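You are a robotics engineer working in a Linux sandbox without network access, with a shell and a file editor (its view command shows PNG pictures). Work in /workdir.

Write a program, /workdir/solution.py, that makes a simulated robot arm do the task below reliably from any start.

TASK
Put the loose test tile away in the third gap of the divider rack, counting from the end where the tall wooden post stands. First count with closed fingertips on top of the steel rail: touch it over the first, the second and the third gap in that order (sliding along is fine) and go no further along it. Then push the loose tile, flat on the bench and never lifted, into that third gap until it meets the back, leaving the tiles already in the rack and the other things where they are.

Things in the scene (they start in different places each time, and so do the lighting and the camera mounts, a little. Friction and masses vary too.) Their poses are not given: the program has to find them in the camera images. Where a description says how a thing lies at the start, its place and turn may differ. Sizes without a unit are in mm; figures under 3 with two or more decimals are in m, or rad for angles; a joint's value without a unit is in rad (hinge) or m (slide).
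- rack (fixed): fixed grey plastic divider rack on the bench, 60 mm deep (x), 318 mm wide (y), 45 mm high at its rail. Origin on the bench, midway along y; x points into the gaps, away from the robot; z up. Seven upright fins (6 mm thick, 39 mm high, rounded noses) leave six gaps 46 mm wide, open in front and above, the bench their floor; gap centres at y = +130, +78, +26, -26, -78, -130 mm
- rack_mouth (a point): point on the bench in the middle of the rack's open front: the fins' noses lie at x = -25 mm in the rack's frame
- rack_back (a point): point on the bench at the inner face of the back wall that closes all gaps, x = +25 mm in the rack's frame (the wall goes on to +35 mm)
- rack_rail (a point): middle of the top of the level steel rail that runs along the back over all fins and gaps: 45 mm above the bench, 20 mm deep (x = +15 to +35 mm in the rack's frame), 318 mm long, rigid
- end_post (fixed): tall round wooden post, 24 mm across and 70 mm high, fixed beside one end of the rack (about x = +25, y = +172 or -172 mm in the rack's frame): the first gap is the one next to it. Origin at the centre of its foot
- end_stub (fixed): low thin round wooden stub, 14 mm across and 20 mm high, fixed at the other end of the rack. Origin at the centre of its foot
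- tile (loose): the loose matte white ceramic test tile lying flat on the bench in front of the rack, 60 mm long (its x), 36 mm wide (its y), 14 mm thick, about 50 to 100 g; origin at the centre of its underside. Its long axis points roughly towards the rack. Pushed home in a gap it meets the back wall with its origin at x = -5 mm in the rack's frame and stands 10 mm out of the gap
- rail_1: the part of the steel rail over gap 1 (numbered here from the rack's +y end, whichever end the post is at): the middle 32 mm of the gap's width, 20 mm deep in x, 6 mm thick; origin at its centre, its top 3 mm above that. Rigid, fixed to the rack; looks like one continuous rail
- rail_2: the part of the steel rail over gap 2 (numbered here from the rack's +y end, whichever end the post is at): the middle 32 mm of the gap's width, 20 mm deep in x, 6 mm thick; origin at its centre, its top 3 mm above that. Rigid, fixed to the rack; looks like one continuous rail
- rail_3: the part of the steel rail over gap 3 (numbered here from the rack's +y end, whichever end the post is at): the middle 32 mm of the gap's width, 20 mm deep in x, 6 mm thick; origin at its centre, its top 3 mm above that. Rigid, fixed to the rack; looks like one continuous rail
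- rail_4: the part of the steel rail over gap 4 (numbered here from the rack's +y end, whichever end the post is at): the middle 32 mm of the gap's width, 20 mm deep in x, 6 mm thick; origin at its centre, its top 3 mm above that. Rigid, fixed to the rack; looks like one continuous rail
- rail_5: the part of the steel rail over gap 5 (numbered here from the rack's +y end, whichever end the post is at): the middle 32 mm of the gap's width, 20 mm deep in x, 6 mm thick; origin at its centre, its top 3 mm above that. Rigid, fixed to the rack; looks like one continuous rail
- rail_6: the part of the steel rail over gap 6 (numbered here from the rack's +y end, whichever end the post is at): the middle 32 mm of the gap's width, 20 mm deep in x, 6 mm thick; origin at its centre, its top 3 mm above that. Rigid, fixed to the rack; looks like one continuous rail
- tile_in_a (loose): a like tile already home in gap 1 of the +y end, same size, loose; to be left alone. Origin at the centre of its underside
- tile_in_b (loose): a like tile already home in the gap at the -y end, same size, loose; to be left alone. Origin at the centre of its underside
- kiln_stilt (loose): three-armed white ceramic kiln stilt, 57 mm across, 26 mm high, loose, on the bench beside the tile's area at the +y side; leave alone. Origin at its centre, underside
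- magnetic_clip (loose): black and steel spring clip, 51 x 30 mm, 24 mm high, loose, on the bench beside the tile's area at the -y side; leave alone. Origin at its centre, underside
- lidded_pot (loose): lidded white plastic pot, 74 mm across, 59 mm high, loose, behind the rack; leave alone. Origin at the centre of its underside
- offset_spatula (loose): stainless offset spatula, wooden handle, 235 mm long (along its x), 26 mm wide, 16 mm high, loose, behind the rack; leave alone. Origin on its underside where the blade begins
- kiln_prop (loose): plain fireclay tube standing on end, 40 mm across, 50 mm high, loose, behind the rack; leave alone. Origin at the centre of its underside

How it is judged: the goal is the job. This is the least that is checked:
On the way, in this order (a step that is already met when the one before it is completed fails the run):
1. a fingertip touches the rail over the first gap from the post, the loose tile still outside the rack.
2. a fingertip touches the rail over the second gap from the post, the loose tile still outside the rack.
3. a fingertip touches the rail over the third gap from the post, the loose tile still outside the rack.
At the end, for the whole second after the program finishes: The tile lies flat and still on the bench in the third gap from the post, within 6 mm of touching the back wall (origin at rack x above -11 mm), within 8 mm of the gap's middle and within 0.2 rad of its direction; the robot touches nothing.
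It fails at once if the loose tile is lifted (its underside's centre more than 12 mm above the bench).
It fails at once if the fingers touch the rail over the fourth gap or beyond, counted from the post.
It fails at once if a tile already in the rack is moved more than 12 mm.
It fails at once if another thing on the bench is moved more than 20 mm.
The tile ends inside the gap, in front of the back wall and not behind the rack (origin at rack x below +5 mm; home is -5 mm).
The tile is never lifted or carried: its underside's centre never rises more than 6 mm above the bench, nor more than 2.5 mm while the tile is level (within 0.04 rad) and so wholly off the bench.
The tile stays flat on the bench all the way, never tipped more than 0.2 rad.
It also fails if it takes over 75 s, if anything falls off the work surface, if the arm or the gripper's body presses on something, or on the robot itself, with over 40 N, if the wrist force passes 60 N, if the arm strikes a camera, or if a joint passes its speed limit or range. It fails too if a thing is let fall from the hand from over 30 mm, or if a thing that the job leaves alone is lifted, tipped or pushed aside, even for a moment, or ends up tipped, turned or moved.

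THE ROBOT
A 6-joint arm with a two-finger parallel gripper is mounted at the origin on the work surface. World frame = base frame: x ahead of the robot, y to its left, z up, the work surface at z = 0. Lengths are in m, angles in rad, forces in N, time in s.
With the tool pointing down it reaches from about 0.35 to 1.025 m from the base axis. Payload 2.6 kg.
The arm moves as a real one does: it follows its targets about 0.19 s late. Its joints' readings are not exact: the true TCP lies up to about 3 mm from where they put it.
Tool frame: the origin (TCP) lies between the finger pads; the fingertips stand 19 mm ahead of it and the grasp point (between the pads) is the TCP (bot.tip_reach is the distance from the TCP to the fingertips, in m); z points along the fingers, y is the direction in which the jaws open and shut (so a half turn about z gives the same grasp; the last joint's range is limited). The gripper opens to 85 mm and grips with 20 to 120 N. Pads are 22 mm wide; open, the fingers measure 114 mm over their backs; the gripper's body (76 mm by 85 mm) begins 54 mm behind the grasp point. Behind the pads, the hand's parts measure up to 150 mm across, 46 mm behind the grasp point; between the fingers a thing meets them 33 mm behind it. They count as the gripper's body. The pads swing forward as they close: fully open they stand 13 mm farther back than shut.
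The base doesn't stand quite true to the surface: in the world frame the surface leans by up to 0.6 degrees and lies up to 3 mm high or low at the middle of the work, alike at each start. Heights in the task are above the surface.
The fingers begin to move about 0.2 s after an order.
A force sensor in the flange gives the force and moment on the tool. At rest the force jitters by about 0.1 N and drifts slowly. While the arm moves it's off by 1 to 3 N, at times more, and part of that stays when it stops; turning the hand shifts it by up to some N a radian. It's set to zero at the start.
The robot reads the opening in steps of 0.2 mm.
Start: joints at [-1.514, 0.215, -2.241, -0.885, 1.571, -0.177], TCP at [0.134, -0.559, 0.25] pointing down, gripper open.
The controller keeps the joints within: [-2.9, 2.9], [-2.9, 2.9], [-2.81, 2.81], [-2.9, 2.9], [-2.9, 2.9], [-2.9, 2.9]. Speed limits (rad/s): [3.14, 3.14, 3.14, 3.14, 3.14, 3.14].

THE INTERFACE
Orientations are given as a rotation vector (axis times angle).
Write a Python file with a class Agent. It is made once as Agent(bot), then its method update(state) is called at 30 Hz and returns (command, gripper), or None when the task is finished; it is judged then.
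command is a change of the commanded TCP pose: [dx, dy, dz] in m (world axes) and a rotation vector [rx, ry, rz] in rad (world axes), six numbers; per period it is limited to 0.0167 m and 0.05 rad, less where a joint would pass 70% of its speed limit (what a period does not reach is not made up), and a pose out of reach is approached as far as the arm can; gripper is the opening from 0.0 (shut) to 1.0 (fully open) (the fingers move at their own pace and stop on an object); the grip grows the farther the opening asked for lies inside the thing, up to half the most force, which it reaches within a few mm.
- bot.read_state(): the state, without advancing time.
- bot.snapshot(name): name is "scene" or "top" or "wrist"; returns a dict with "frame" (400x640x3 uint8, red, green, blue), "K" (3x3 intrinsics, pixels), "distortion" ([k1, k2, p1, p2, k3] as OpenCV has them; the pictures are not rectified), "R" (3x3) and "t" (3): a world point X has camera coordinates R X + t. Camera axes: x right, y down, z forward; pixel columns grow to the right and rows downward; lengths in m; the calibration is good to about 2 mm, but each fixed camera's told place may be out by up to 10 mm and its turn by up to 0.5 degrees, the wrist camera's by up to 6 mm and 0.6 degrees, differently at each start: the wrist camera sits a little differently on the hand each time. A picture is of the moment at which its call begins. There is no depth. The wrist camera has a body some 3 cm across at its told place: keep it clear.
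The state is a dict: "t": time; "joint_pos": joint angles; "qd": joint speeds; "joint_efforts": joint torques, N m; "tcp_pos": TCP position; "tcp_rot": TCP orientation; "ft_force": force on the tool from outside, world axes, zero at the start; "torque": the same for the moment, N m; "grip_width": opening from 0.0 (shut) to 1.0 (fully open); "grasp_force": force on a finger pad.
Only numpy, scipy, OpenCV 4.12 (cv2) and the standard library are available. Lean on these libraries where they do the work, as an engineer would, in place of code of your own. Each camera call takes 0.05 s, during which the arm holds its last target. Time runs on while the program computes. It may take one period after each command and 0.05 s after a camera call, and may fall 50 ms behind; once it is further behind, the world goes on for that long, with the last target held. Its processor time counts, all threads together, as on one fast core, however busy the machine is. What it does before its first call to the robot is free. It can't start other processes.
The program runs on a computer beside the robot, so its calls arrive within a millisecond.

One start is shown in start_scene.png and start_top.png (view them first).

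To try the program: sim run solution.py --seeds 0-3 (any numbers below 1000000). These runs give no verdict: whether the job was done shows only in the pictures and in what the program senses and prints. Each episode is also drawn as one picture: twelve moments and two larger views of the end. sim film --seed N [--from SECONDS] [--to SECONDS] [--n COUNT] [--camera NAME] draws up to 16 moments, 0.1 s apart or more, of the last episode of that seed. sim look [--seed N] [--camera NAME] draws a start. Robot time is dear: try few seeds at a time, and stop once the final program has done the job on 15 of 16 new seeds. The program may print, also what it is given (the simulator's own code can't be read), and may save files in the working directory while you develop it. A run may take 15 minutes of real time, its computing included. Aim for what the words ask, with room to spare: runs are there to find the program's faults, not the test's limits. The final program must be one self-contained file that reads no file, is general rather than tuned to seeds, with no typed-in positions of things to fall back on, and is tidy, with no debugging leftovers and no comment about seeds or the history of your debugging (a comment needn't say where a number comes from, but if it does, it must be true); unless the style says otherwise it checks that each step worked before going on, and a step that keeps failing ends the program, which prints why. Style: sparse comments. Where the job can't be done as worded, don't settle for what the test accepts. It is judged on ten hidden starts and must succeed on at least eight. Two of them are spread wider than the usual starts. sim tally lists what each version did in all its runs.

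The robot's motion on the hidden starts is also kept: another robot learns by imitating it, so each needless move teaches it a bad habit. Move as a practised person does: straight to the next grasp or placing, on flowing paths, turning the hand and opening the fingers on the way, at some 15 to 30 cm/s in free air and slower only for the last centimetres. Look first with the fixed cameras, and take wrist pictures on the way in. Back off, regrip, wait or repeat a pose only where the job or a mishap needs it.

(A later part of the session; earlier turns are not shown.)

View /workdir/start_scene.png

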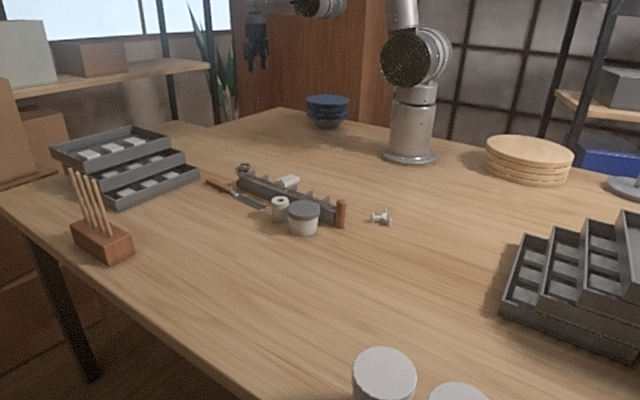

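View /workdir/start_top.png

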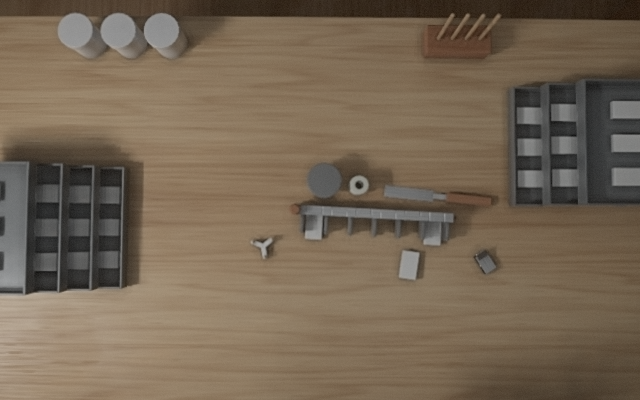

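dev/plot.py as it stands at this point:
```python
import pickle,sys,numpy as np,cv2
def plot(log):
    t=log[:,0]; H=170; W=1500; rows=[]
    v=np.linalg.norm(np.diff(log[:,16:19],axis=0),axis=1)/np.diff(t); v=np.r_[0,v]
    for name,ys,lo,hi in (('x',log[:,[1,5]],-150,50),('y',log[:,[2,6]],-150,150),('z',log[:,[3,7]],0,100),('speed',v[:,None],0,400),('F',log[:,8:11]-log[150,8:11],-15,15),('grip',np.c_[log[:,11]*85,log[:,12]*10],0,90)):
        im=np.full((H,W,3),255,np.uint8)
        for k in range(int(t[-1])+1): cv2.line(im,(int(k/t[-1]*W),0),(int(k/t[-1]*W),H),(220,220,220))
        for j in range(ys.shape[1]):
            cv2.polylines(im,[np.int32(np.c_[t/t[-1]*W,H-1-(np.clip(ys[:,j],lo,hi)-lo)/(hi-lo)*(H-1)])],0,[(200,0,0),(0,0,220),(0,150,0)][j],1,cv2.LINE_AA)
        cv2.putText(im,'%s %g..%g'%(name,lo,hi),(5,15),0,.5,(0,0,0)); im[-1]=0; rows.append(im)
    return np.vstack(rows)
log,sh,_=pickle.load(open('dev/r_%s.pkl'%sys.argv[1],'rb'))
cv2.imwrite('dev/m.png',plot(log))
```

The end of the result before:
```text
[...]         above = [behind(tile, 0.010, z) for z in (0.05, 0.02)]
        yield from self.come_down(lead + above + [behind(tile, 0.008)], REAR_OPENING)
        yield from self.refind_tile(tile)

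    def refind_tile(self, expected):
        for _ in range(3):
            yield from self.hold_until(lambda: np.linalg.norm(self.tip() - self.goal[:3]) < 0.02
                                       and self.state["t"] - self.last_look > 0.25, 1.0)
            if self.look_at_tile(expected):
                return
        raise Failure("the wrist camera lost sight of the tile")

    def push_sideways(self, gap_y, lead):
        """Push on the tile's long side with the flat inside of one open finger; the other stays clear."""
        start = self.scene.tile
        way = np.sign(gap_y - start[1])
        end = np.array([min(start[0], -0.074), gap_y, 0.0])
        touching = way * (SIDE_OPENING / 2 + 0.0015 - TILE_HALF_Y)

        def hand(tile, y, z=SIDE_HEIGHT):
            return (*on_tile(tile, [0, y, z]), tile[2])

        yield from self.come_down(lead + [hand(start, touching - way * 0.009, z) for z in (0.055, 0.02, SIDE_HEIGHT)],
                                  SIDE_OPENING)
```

```bash
cd /workdir; sim run solution.py --seeds 100-107
```

```text
seed 100: ran (12.45 s)
  peaks (forces smoothed over 0.04 s; joint_speed as a share of its limit): {'wrist_N': 19.29, 'joint_speed': 0.28}
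  printed:
    Counted three gaps; the tile is home in the third, an estimated 0.8 mm off its middle and 0.2 mm from the back.
seed 101: ran (13.75 s)
  peaks (forces smoothed over 0.04 s; joint_speed as a share of its limit): {'wrist_N': 16.84, 'joint_speed': 0.26}
  printed:
    Counted three gaps; the tile is home in the third, an estimated 0.0 mm off its middle and 0.0 mm from the back.
seed 102: ran (14.05 s)
  peaks (forces smoothed over 0.04 s; joint_speed as a share of its limit): {'wrist_N': 16.79, 'joint_speed': 0.22}
  printed:
    Counted three gaps; the tile is home in the third, an estimated 1.3 mm off its middle and 0.0 mm from the back.
seed 103: ran (12.65 s)
  peaks (forces smoothed over 0.04 s; joint_speed as a share of its limit): {'wrist_N': 15.46, 'joint_speed': 0.26}
  printed:
    Counted three gaps; the tile is home in the third, an estimated 0.0 mm off its middle and 0.0 mm from the back.
seed 104: ran (14.43 s)
  peaks (forces smoothed over 0.04 s; joint_speed as a share of its limit): {'wrist_N': 18.21, 'joint_speed': 0.23}
  printed:
    Counted three gaps; the tile is home in the third, an estimated 0.1 mm off its middle and 0.0 mm from the back.
seed 105: ran (13.32 s)
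  peaks (forces smoothed over 0.04 s; joint_speed as a share of its limit): {'wrist_N': 15.03, 'joint_speed': 0.2}
  printed:
    Counted three gaps; the tile is home in the third, an estimated 0.8 mm off its middle and 0.0 mm from the back.
seed 106: ran (14.58 s)
  peaks (forces smoothed over 0.04 s; joint_speed as a share of its limit): {'wrist_N': 15.3, 'joint_speed': 0.24}
  printed:
    Counted three gaps; the tile is home in the third, an estimated 0.7 mm off its middle and 0.0 mm from the back.
seed 107: ran (13.88 s)
  peaks (forces smoothed over 0.04 s; joint_speed as a share of its limit): {'wrist_N': 16.01, 'joint_speed': 0.23}
  printed:
    Counted three gaps; the tile is home in the third, an estimated 0.1 mm off its middle and 0.0 mm from the back.
seed 100 drawn, picture: /workdir/pics/film_24_100.png
seed 101 drawn, picture: /workdir/pics/film_24_101.png
seed 102 drawn, picture: /workdir/pics/film_24_102.png
seed 103 drawn, picture: /workdir/pics/film_24_103.png
seed 104 drawn, picture: /workdir/pics/film_24_104.png
seed 105 drawn, picture: /workdir/pics/film_24_105.png
seed 106 drawn, picture: /workdir/pics/film_24_106.png
seed 107 drawn, picture: /workdir/pics/film_24_107.png
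8 run
```

```bash
cd /workdir; cat > dev/ends.py <<'E'
import cv2,glob,sys,numpy as np
a=int(sys.argv[1]); im=[]
for s in range(a,a+8):
    f=sorted(glob.glob('pics/film_*_%d.png'%s))[-1]; i=cv2.imread(f)[675:]
    x=np.hstack([i[:340,:600],cv2.resize(i[100:340,720:1080],(510,340),interpolation=cv2.INTER_CUBIC)]); cv2.putText(x,str(s),(520,330),0,.8,(0,0,255),2); im.append(x)
cv2.imwrite('dev/m.png',np.vstack([np.hstack(im[i:i+2]) for i in range(0,8,2)]))
E
python dev/ends.py 100
```

View /workdir/dev/m.png

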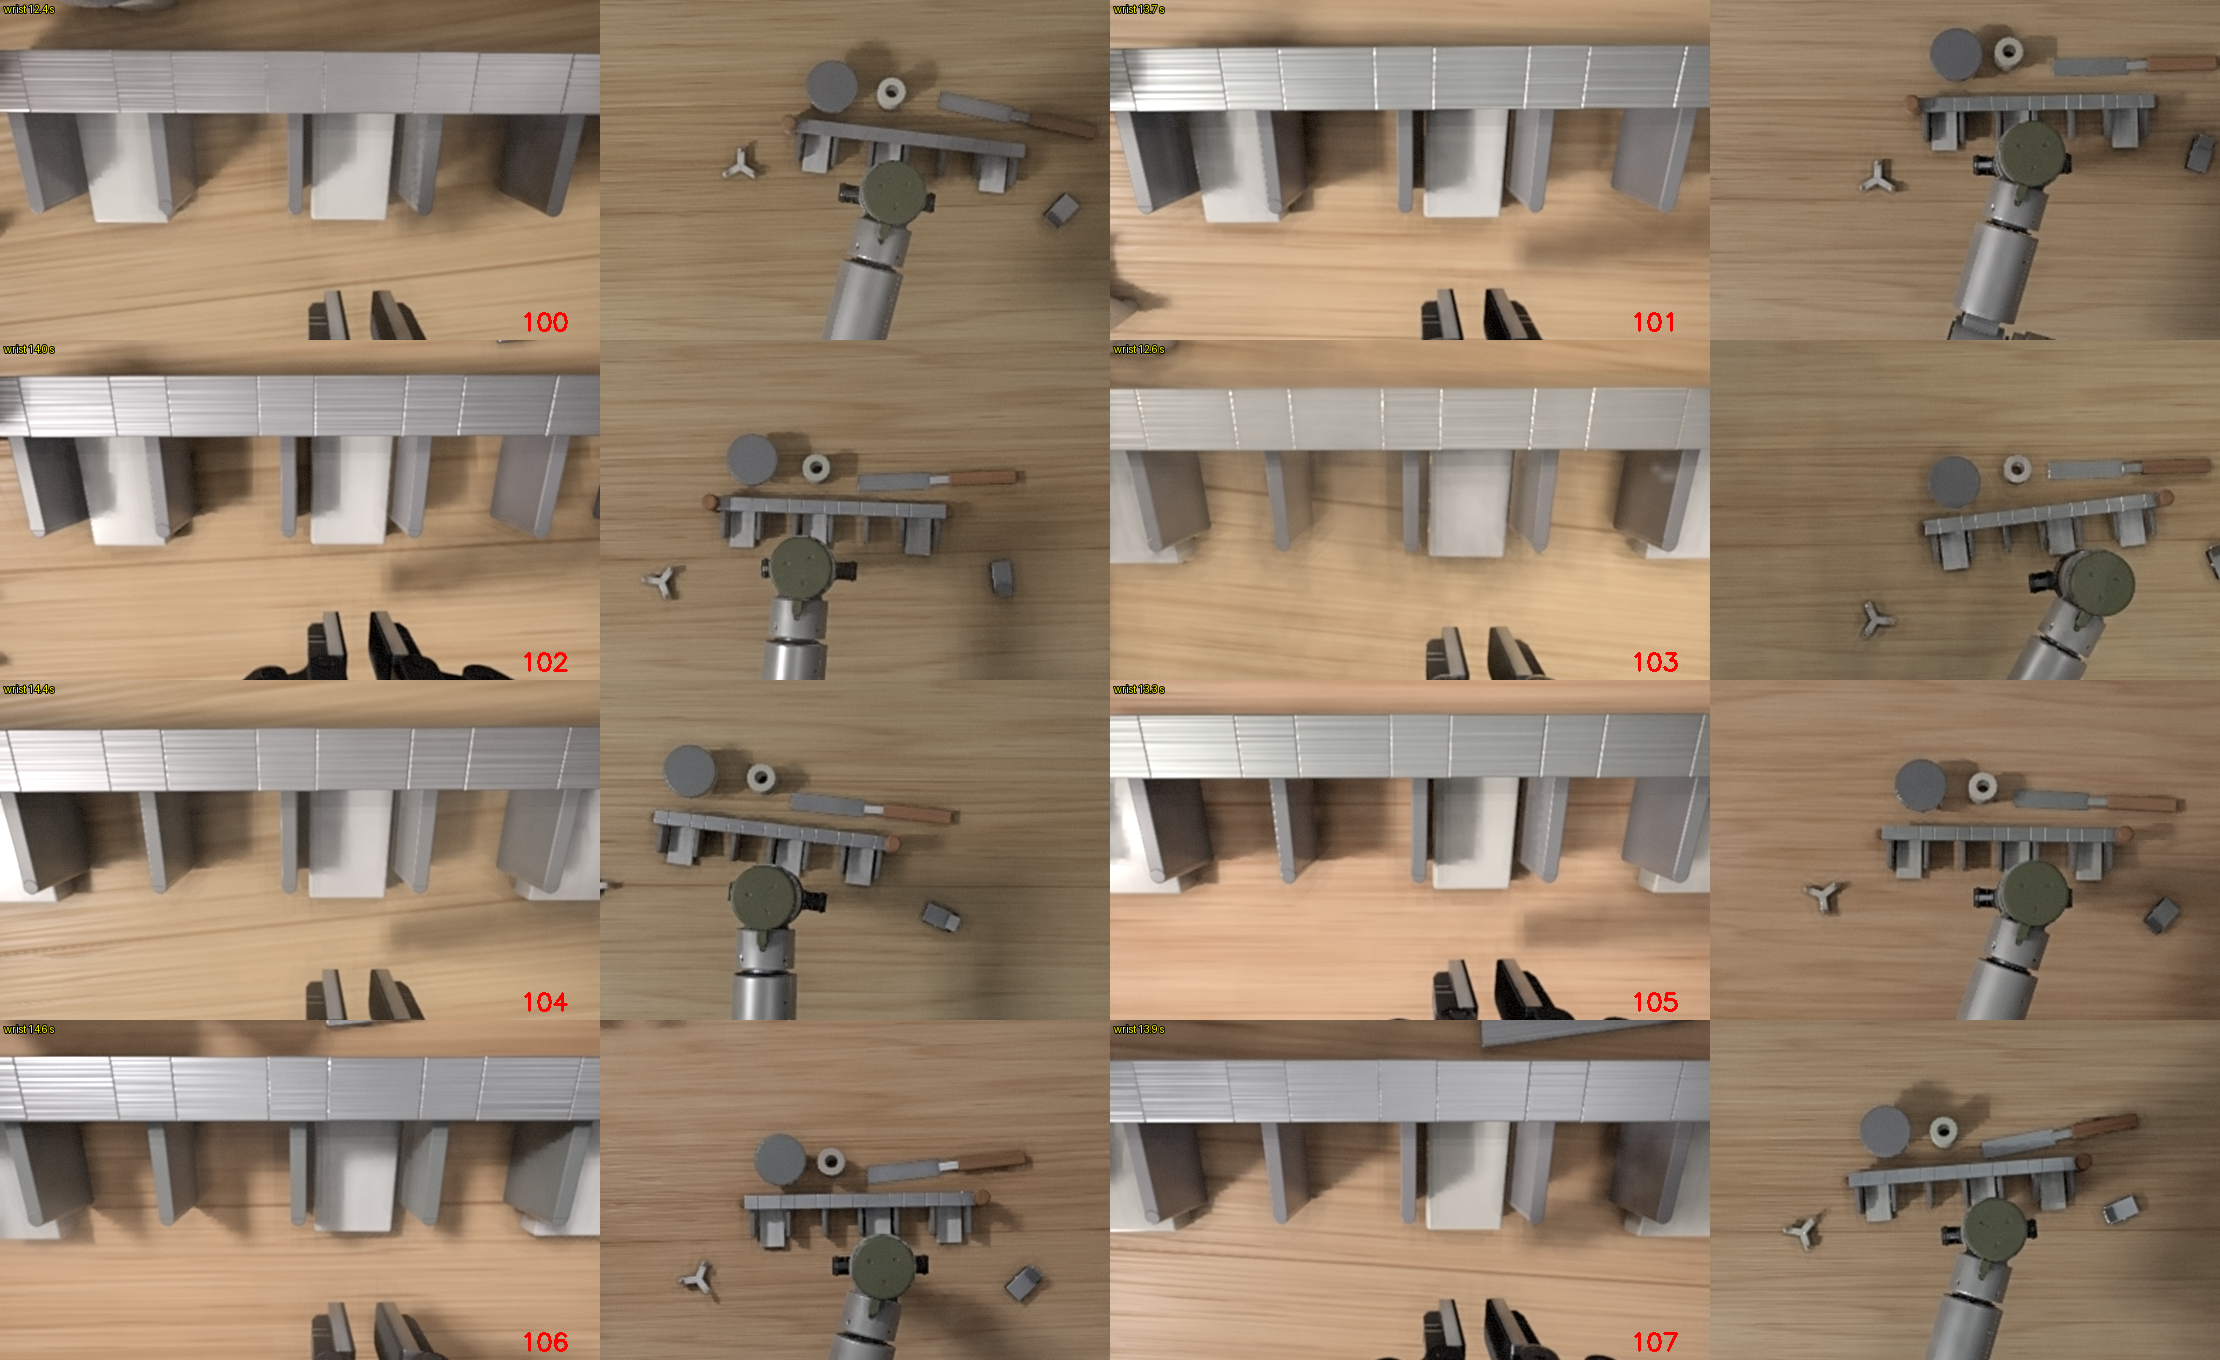

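```bash
cd /workdir; sim run solution.py --seeds 108-115 | grep -v -e drawn -e printed; python dev/ends.py 108; sim film --seed 106 --from 4.4 --to 12.5 --n 16 --camera wrist
```

View /workdir/dev/m.png

```text
seed 108: ran (13.92 s)
  peaks (forces smoothed over 0.04 s; joint_speed as a share of its limit): {'wrist_N': 16.39, 'joint_speed': 0.31}
    Counted three gaps; the tile is home in the third, an estimated 1.1 mm off its middle and 0.0 mm from the back.
seed 109: ran (13.88 s)
  peaks (forces smoothed over 0.04 s; joint_speed as a share of its limit): {'wrist_N': 16.49, 'joint_speed': 0.25}
    Counted three gaps; the tile is home in the third, an estimated 1.5 mm off its middle and 0.0 mm from the back.
seed 110: ran (14.32 s)
  peaks (forces smoothed over 0.04 s; joint_speed as a share of its limit): {'wrist_N': 17.17, 'joint_speed': 0.19}
    Counted three gaps; the tile is home in the third, an estimated 0.3 mm off its middle and 0.0 mm from the back.
seed 111: ran (16.3 s)
  peaks (forces smoothed over 0.04 s; joint_speed as a share of its limit): {'wrist_N': 18.9, 'joint_speed': 0.19}
    Counted three gaps; the tile is home in the third, an estimated 3.0 mm off its middle and 0.3 mm from the back.
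seed 112: ran (14.97 s)
  peaks (forces smoothed over 0.04 s; joint_speed as a share of its limit): {'wrist_N': 15.06, 'joint_speed': 0.23}
    Counted three gaps; the tile is home in the third, an estimated 0.1 mm off its middle and 0.3 mm from the back.
seed 113: ran (14.28 s)
  peaks (forces smoothed over 0.04 s; joint_speed as a share of its limit): {'wrist_N': 16.43, 'joint_speed': 0.27}
    Counted three gaps; the tile is home in the third, an estimated 1.6 mm off its middle and 0.0 mm from the back.
seed 114: ran (14.83 s, 0.05 s of it while the program computed)
  peaks (forces smoothed over 0.04 s; joint_speed as a share of its limit): {'wrist_N': 14.36, 'joint_speed': 0.29}
    Counted three gaps; the tile is home in the third, an estimated 0.0 mm off its middle and 0.0 mm from the back.
seed 115: ran (13.48 s)
  peaks (forces smoothed over 0.04 s; joint_speed as a share of its limit): {'wrist_N': 16.4, 'joint_speed': 0.26}
    Counted three gaps; the tile is home in the third, an estimated 0.6 mm off its middle and 0.0 mm from the back.
8 run
picture: /workdir/pics/part_0_106.png
```

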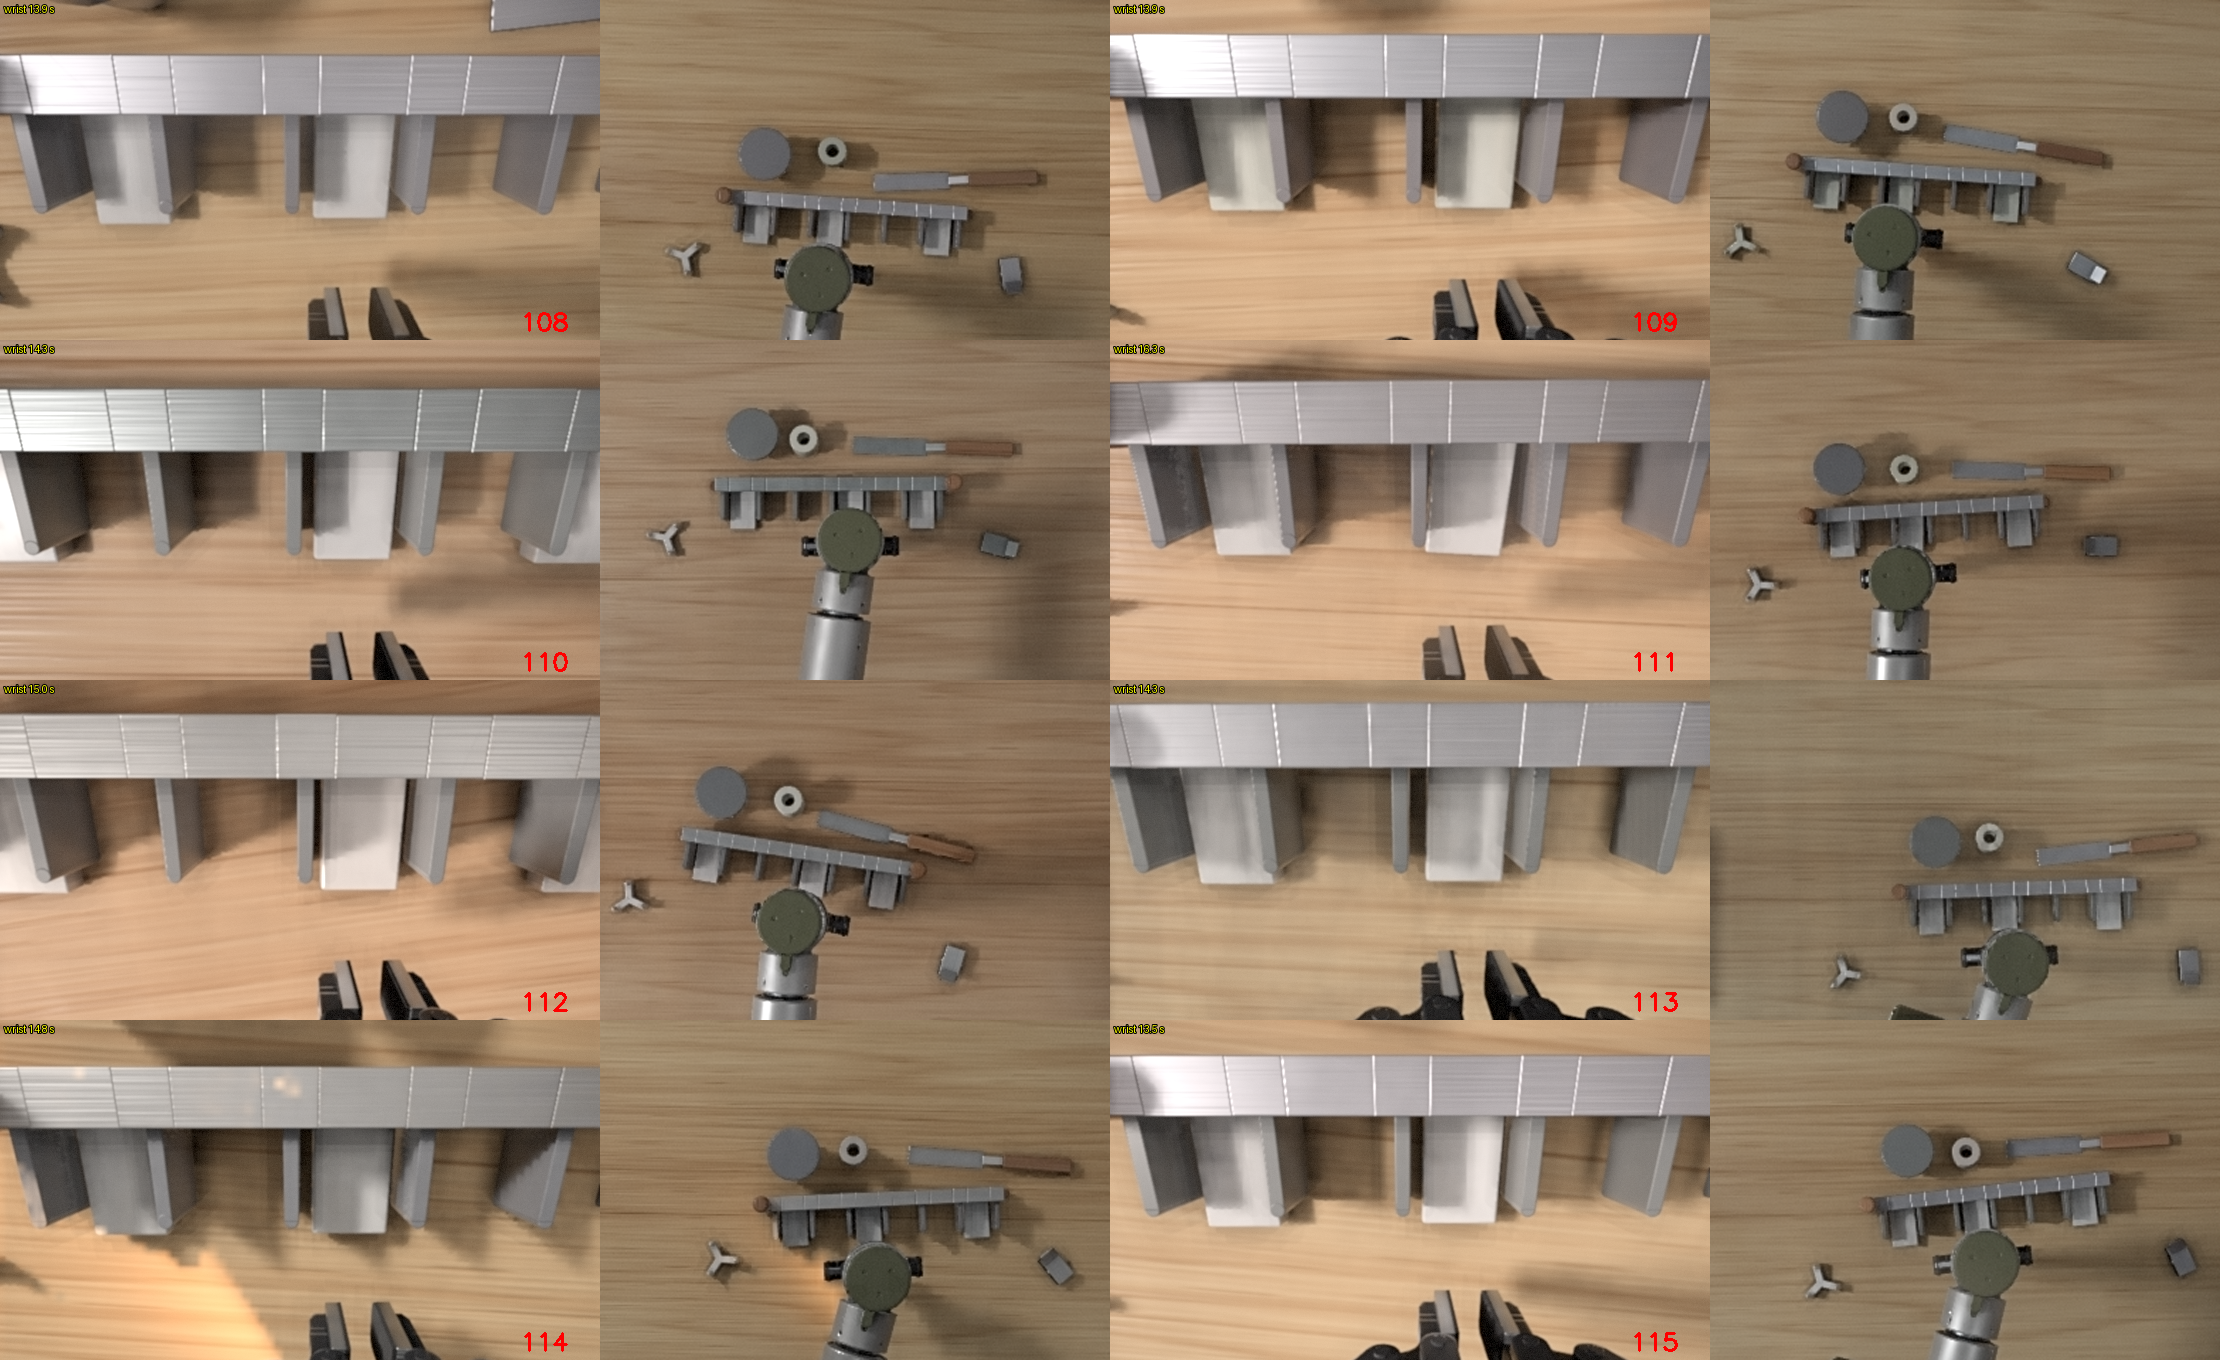

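View /workdir/pics/part_0_106.png

```bash
cd /workdir; f=$(sim film --seed 111 --from 7.5 --to 15 --n 16 --camera wrist | awk '{print $2}'); cp $f dev/m2.png; sim tally solution.py
```

View /workdir/dev/m2.png

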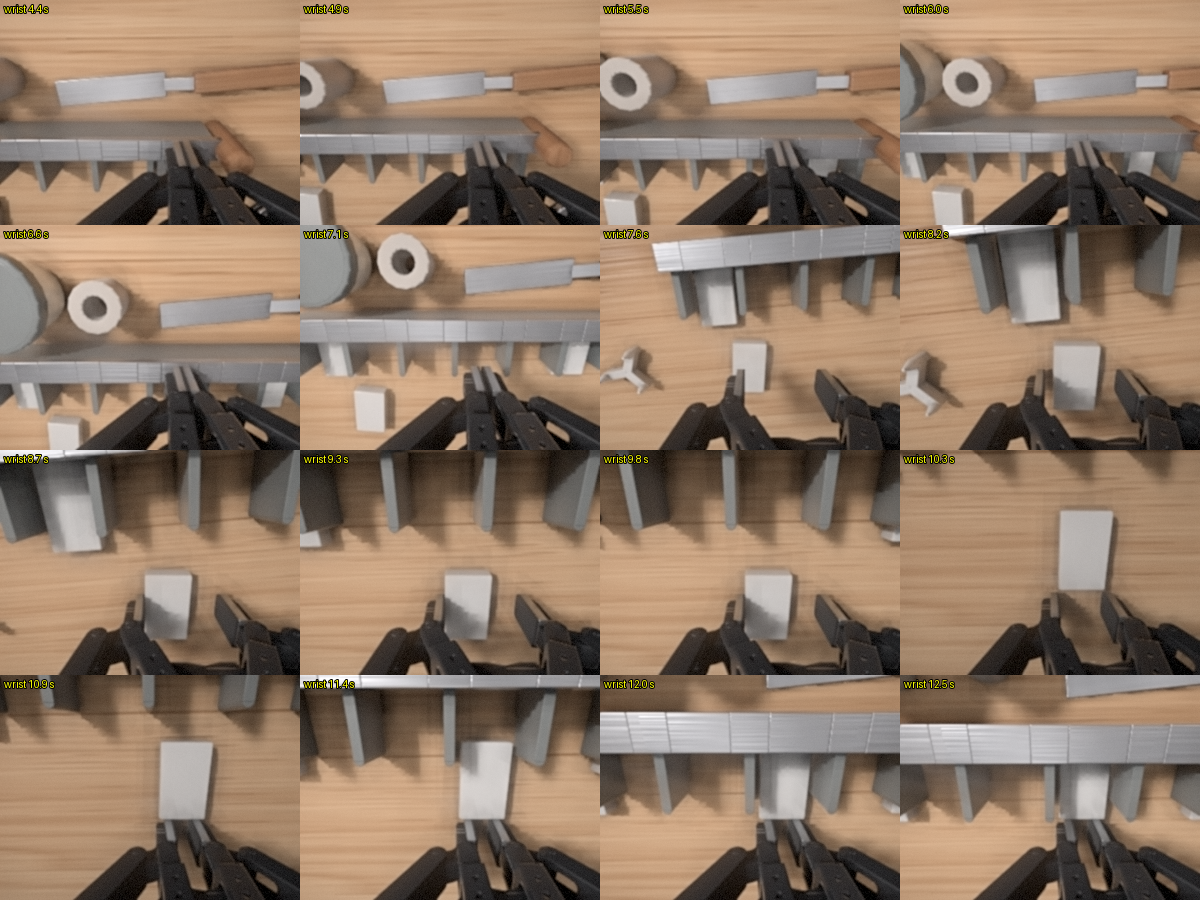

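```text
version 1, dev/grab.py: 1 runs, on seeds 0; peak wrist force 1 N, highest fall 0 mm, largest shift of a thing to be left alone 0 mm
version 2, dev/exp.py: 3 runs, on seeds 0-2; peak wrist force 51 N, highest fall 0 mm, largest shift of a thing to be left alone 0 mm
version 3, dev/cal.py: 3 runs, on seeds 0,6,11; peak wrist force 2 N, highest fall 0 mm, largest shift of a thing to be left alone 0 mm
version 4, dev/dbg.py: 2 runs, on seeds 0,6; peak wrist force 14 N, highest fall 0 mm, largest shift of a thing to be left alone 0 mm
version 5, dev/dbg.py: 5 runs, on seeds 19,25,40,45,56; peak wrist force 19 N, highest fall 0 mm, largest shift of a thing to be left alone 0 mm
version 6, dev/f1.py: 1 runs, on seeds 16; peak wrist force 18 N, highest fall 0 mm, largest shift of a thing to be left alone 0 mm
version 7, dev/f2.py: 1 runs, on seeds 9; peak wrist force 20 N, highest fall 0 mm, largest shift of a thing to be left alone 0 mm
version 8, solution.py as it stands: 16 runs, on seeds 100-115; peak wrist force 19 N, highest fall 0 mm, largest shift of a thing to be left alone 0 mm
```

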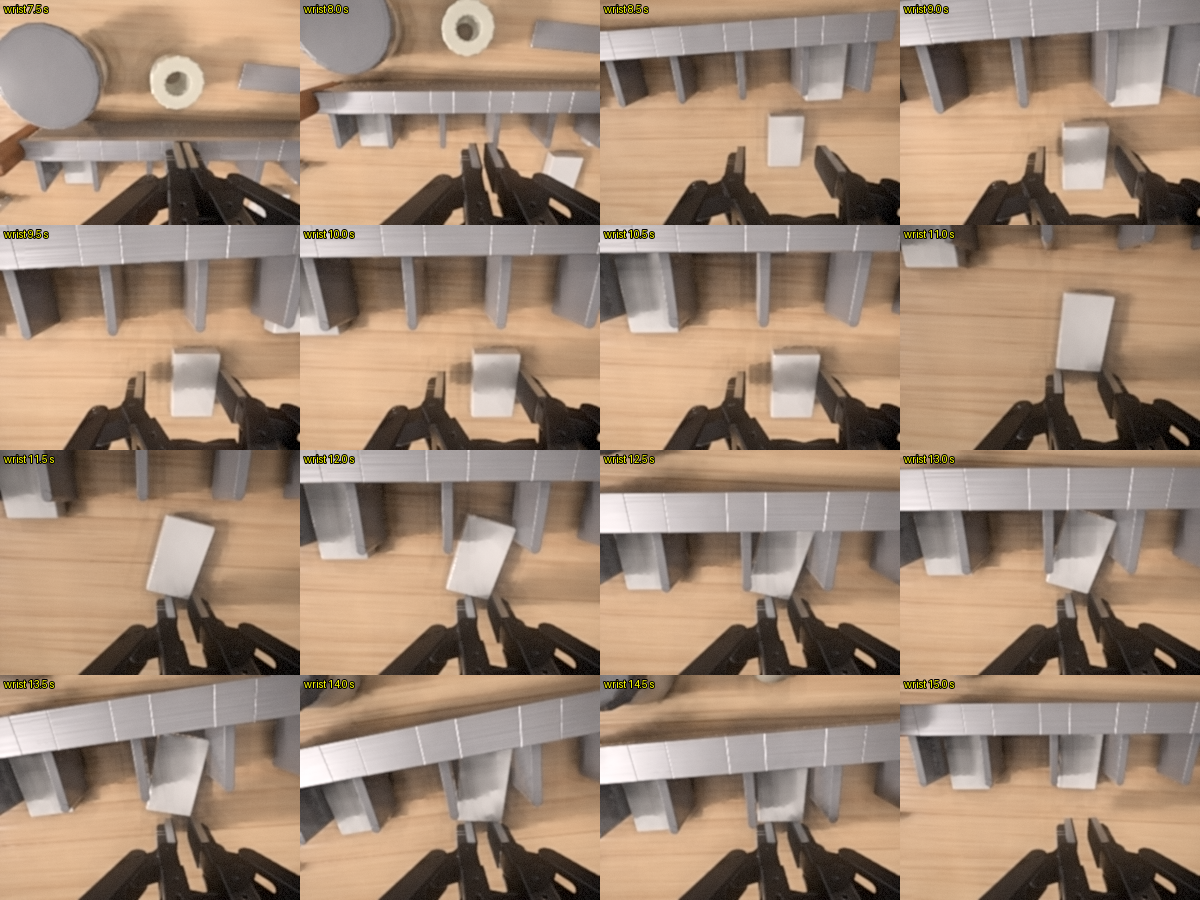

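```bash
cd /workdir; sim film --seed 111 --from 10.4 --to 11.9 --n 16 --camera wrist | awk '{print $2}' | xargs -I{} cp {} dev/m2.png; cat solution.py dev/tail.py > dev/dbg.py; sim run dev/dbg.py --seeds 111 | tee dev/o.txt; python - <<'E'
import pickle,re,numpy as np
np.set_printoptions(precision=2,suppress=True,linewidth=200)
f=re.search(r'file (\d+)',open('dev/o.txt').read())[1]
log,_,_=pickle.load(open('dev/r_%s.pkl'%f,'rb')); l=log[(log[:,0]>10.2)&(log[:,0]<11.7)]; l[:,11]*=85; print(l[:,:13])
E
```

View /workdir/dev/m2.png

```text
seed 111: ran (16.85 s, 0.05 s of it while the program computed)
  peaks (forces smoothed over 0.04 s; joint_speed as a share of its limit): {'wrist_N': 19.06, 'joint_speed': 0.19}
  printed:
       fit_rack True [571.8  38.6   0.9  -0.   -0.2  41.3] [ 0. -0. -0.  0. -0.  0.]
       search_tile True [-82. -92. -80.]
       fit_tile True [-81.4 -92.6 -62.4]
    look t=0.90 [-355.  -474.2  228.8] 0.00
      pads [380.1 275.2]
    look t=3.02 [-65.   20.4 196.9] 0.00
       fit_rack True [569.3  48.8  -1.    0.2  -0.   57.2] [ 0.9  3.2  0.5 -0.5 -0.1 -0. ]
       fit_tile True [-79.9 -91.7 -59.6]
    look t=3.33 [-27.5  87.8 182.4] 0.00
       fit_rack True [570.1  48.4  -1.6   0.2  -0.   56.5] [ 1.1  3.4  1.5 -0.7  0.  -0.5]
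       fit_tile True [-79.5 -91.7 -64.5]
    look t=3.65 [ 11.2 124.4 149.1] 0.00
       fit_rack True [570.5  48.2  -1.7   0.1  -0.   55.5] [ 1.1  3.4  1.9 -1.   0.2 -1.2]
       fit_tile True [-79.1 -91.7 -66.1]
    contact t=5.23 [ 25.7 130.7  45. ]
    contact t=6.37 [24.7 78.1 45. ]
    contact t=7.43 [23.6 26.2 45. ]
    look t=10.80 [-113.9   27.9    4. ] 0.68
       fit_rack True [569.4  48.7  -3.4  -0.9   0.1  53.4] [ 0.3  3.  -0.  -0.8  3.4 -1.6]
       fit_tile True [-85.   24.7   1.9]
    contact t=12.48 [-53.7  24.7   4.2]
    look t=13.02 [-65.1  25.9   5.5] 0.16
       fit_rack True [568.3  48.4  -3.5  -0.5  -1.   54.4] [ 0.3  3.5 -0.2  2.7  2.9 -2.5]
       fit_tile False [-85.   24.7   1.9]
    look t=13.30 [-65.9  24.8   4.6] 0.16
       fit_rack True [568.4  48.4  -3.5  -0.5  -1.7  54.5] [ 0.3  3.6 -0.2  2.8  3.2 -2.4]
       fit_tile False [-85.   24.7   1.9]
    look t=13.58 [-66.7  24.5   4.4] 0.16
       fit_rack True [568.4  48.4  -3.5  -0.3  -2.6  54.8] [ 0.3  3.5 -0.3  2.8  2.6 -2.5]
       fit_tile True [ -18.4   28.5 -261.7]
    contact t=15.00 [-45.9  30.6   3.6]
    look t=15.50 [-60.9  30.2  31.8] 0.16
       fit_rack True [568.5  48.5  -3.5  -1.1  -2.6  56.4] [ 0.6  3.7 -0.2  3.6  1.2 -1.4]
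       fit_tile True [ -5.2  29.  -62.9]
    Counted three gaps; the tile is home in the third, an estimated 3.0 mm off its middle and 0.2 mm from the back.
    post {1: [1.4600000381469727, 1.2799999713897705, 1.4299999475479126, 1.4199999570846558], -1: [1.0099999904632568, 0.9800000190734863]} minq3 -2.629390419987679
    file 2140
seed 111 drawn, picture: /workdir/pics/film_33_111.png
1 run
[[  10.23  -79.09   38.5     2.      0.    -81.06   28.82    2.16   -1.17    1.53    0.43   58.03    0.09]
 [  10.27  -79.1    38.06    2.      0.    -81.28   30.86    1.84   -1.06    1.33   -0.6    58.03    0.09]
 [  10.3   -79.35   36.75    2.01    0.    -81.24   32.63    1.62   -1.47    1.68   -0.01   58.03    0.1 ]
 [  10.33  -80.38   34.8     2.05    0.    -81.07   34.16    1.56   -1.73    1.99   -0.46   58.03    0.09]
 [  10.37  -82.67   32.7     2.14    0.    -80.85   35.39    1.55   -1.59    1.71    0.13   58.03    0.08]
 [  10.4   -86.2    30.85    2.28    0.    -80.73   36.17    1.5    -1.74    2.07   -0.57   58.03    0.08]
 [  10.43  -90.83   29.32    2.47    0.    -80.73   36.33    1.49   -2.02    1.72   -0.29   58.03    0.02]
 [  10.47  -96.48   28.1     2.7     0.    -80.77   35.99    1.48   -2.25    1.11   -0.8    58.03    0.  ]
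 [  10.5  -103.04   27.18    2.96    0.    -80.69   35.7     1.51   -1.15    1.9    -1.47   58.03    0.  ]
 [  10.53 -109.37   26.61    3.21    0.    -80.93   35.18    2.36   -0.15    2.76   -1.28   58.03    0.  ]
 [  10.57 -114.85   26.3     3.43    0.    -82.22   33.98    3.71    0.4     2.41    0.95   58.03    0.  ]
 [  10.6  -119.43   26.13    3.61    0.    -84.92   32.46    4.52    0.57    2.27    0.75   58.03    0.  ]
 [  10.63 -123.12   26.05    3.76    0.    -89.18   31.17    4.61   -0.26    1.67   -0.07   58.03    0.  ]
 [  10.67 -125.94   26.01    3.87    0.    -94.29   30.22    4.46   -0.89    0.9    -0.56   58.03    0.  ]
 [  10.7  -127.86   26.      3.95    0.    -99.53   29.45    4.37   -0.36    1.7     0.48   58.03    0.  ]
 [  10.73 -128.86   26.      3.99    0.   -104.68   28.77    4.28   -0.53    0.6    -1.1    58.03    0.  ]
 [  10.77 -129.09   26.      4.      0.   -109.54   28.25    4.13   -1.34    0.69   -1.23   58.03    0.  ]
 [  10.8  -129.09   26.      4.      0.   -113.7    26.72    4.01   -2.09    0.66    0.     58.03    0.  ]
 [  10.88 -129.3    25.62    4.      0.53 -121.48   26.24    3.91   -1.36    1.14   -0.15   47.36    0.  ]
 [  10.92 -129.16   24.83    4.      1.63 -123.28   26.11    3.99   -2.07    1.83   -0.79   42.31    0.  ]
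 [  10.95 -127.79   24.62    4.      1.93 -124.49   25.95    4.2    -2.25    0.92   -0.74   37.46    0.  ]
 [  10.98 -125.8    24.62    4.      1.85 -125.35   25.8     4.41   -1.46    1.41   -1.08   32.41    0.08]
 [  11.02 -123.8    24.63    4.      1.71 -126.06   25.62    4.53   -1.63    1.38   -0.98   27.37    0.06]
 [  11.05 -121.8    24.65    4.      1.52 -126.64   25.37    4.5    -2.01    1.21   -0.08   22.32    0.06]
 [  11.08 -119.8    24.69    4.      1.36 -126.84   25.08    4.39   -1.98    1.24   -0.84   17.47    0.07]
 [  11.12 -117.8    24.76    4.      1.21 -126.43   24.86    4.61   -0.53    1.06   -0.2    14.36    0.06]
 [  11.15 -115.81   24.85    4.      1.08 -126.5    24.81    4.56   -0.94    1.7     1.11   13.97    0.02]
 [  11.18 -113.81   24.95    4.      0.96 -127.11   24.97    3.55   -2.58    1.16    0.09   13.97    0.04]
 [  11.22 -111.81   25.06    4.      0.84 -126.87   25.01    2.47   -2.53    2.06   -0.98   13.97    0.06]
 [  11.25 -109.81   25.17    4.      0.73 -125.46   24.73    2.12   -2.44    1.3    -0.83   13.97    0.05]
 [  11.28 -107.82   25.29    4.      0.62 -123.26   24.38    2.27   -2.04    1.05   -1.13   13.97    0.  ]
 [  11.32 -105.82   25.4     4.      0.52 -120.85   24.13    2.51   -2.08    1.43   -0.54   13.97    0.  ]
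 [  11.35 -103.82   25.52    4.      0.42 -118.51   23.87    2.77   -2.29    2.26   -0.47   13.97    0.05]
 [  11.38 -101.83   25.62    4.      0.33 -116.17   23.52    3.03   -2.43    1.38   -0.8    13.97    0.06]
 [  11.42  -99.83   25.71    4.      0.25 -113.86   23.2     3.28   -1.99    1.14    0.05   13.97    0.05]
 [  11.45  -97.83   25.8     4.      0.18 -111.62   23.13    3.49   -1.69    0.7    -0.4    13.97    0.07]
 [  11.48  -95.83   25.87    4.      0.11 -109.48   23.31    3.66   -1.26    1.25   -0.26   13.97    0.07]
 [  11.52  -93.83   25.93    4.      0.06 -107.38   23.52    3.8    -1.92    0.92   -1.01   13.97    0.07]
 [  11.55  -91.83   25.97    4.      0.03 -105.3    23.72    3.91   -1.7     0.61   -1.13   13.97    0.07]
 [  11.58  -89.84   25.99    4.      0.   -103.23   23.94    3.99   -1.5     0.79   -0.47   13.97    0.07]
 [  11.62  -87.83   26.      4.      0.   -101.19   24.21    4.05   -1.93    1.35   -0.01   13.97    0.07]
 [  11.65  -85.83   26.      4.      0.    -99.16   24.48    4.1    -2.25    0.58   -0.39   13.97    0.07]
 [  11.68  -83.84   26.      4.      0.    -97.14   24.71    4.14   -2.01    1.14   -0.69   13.97    0.07]]
```

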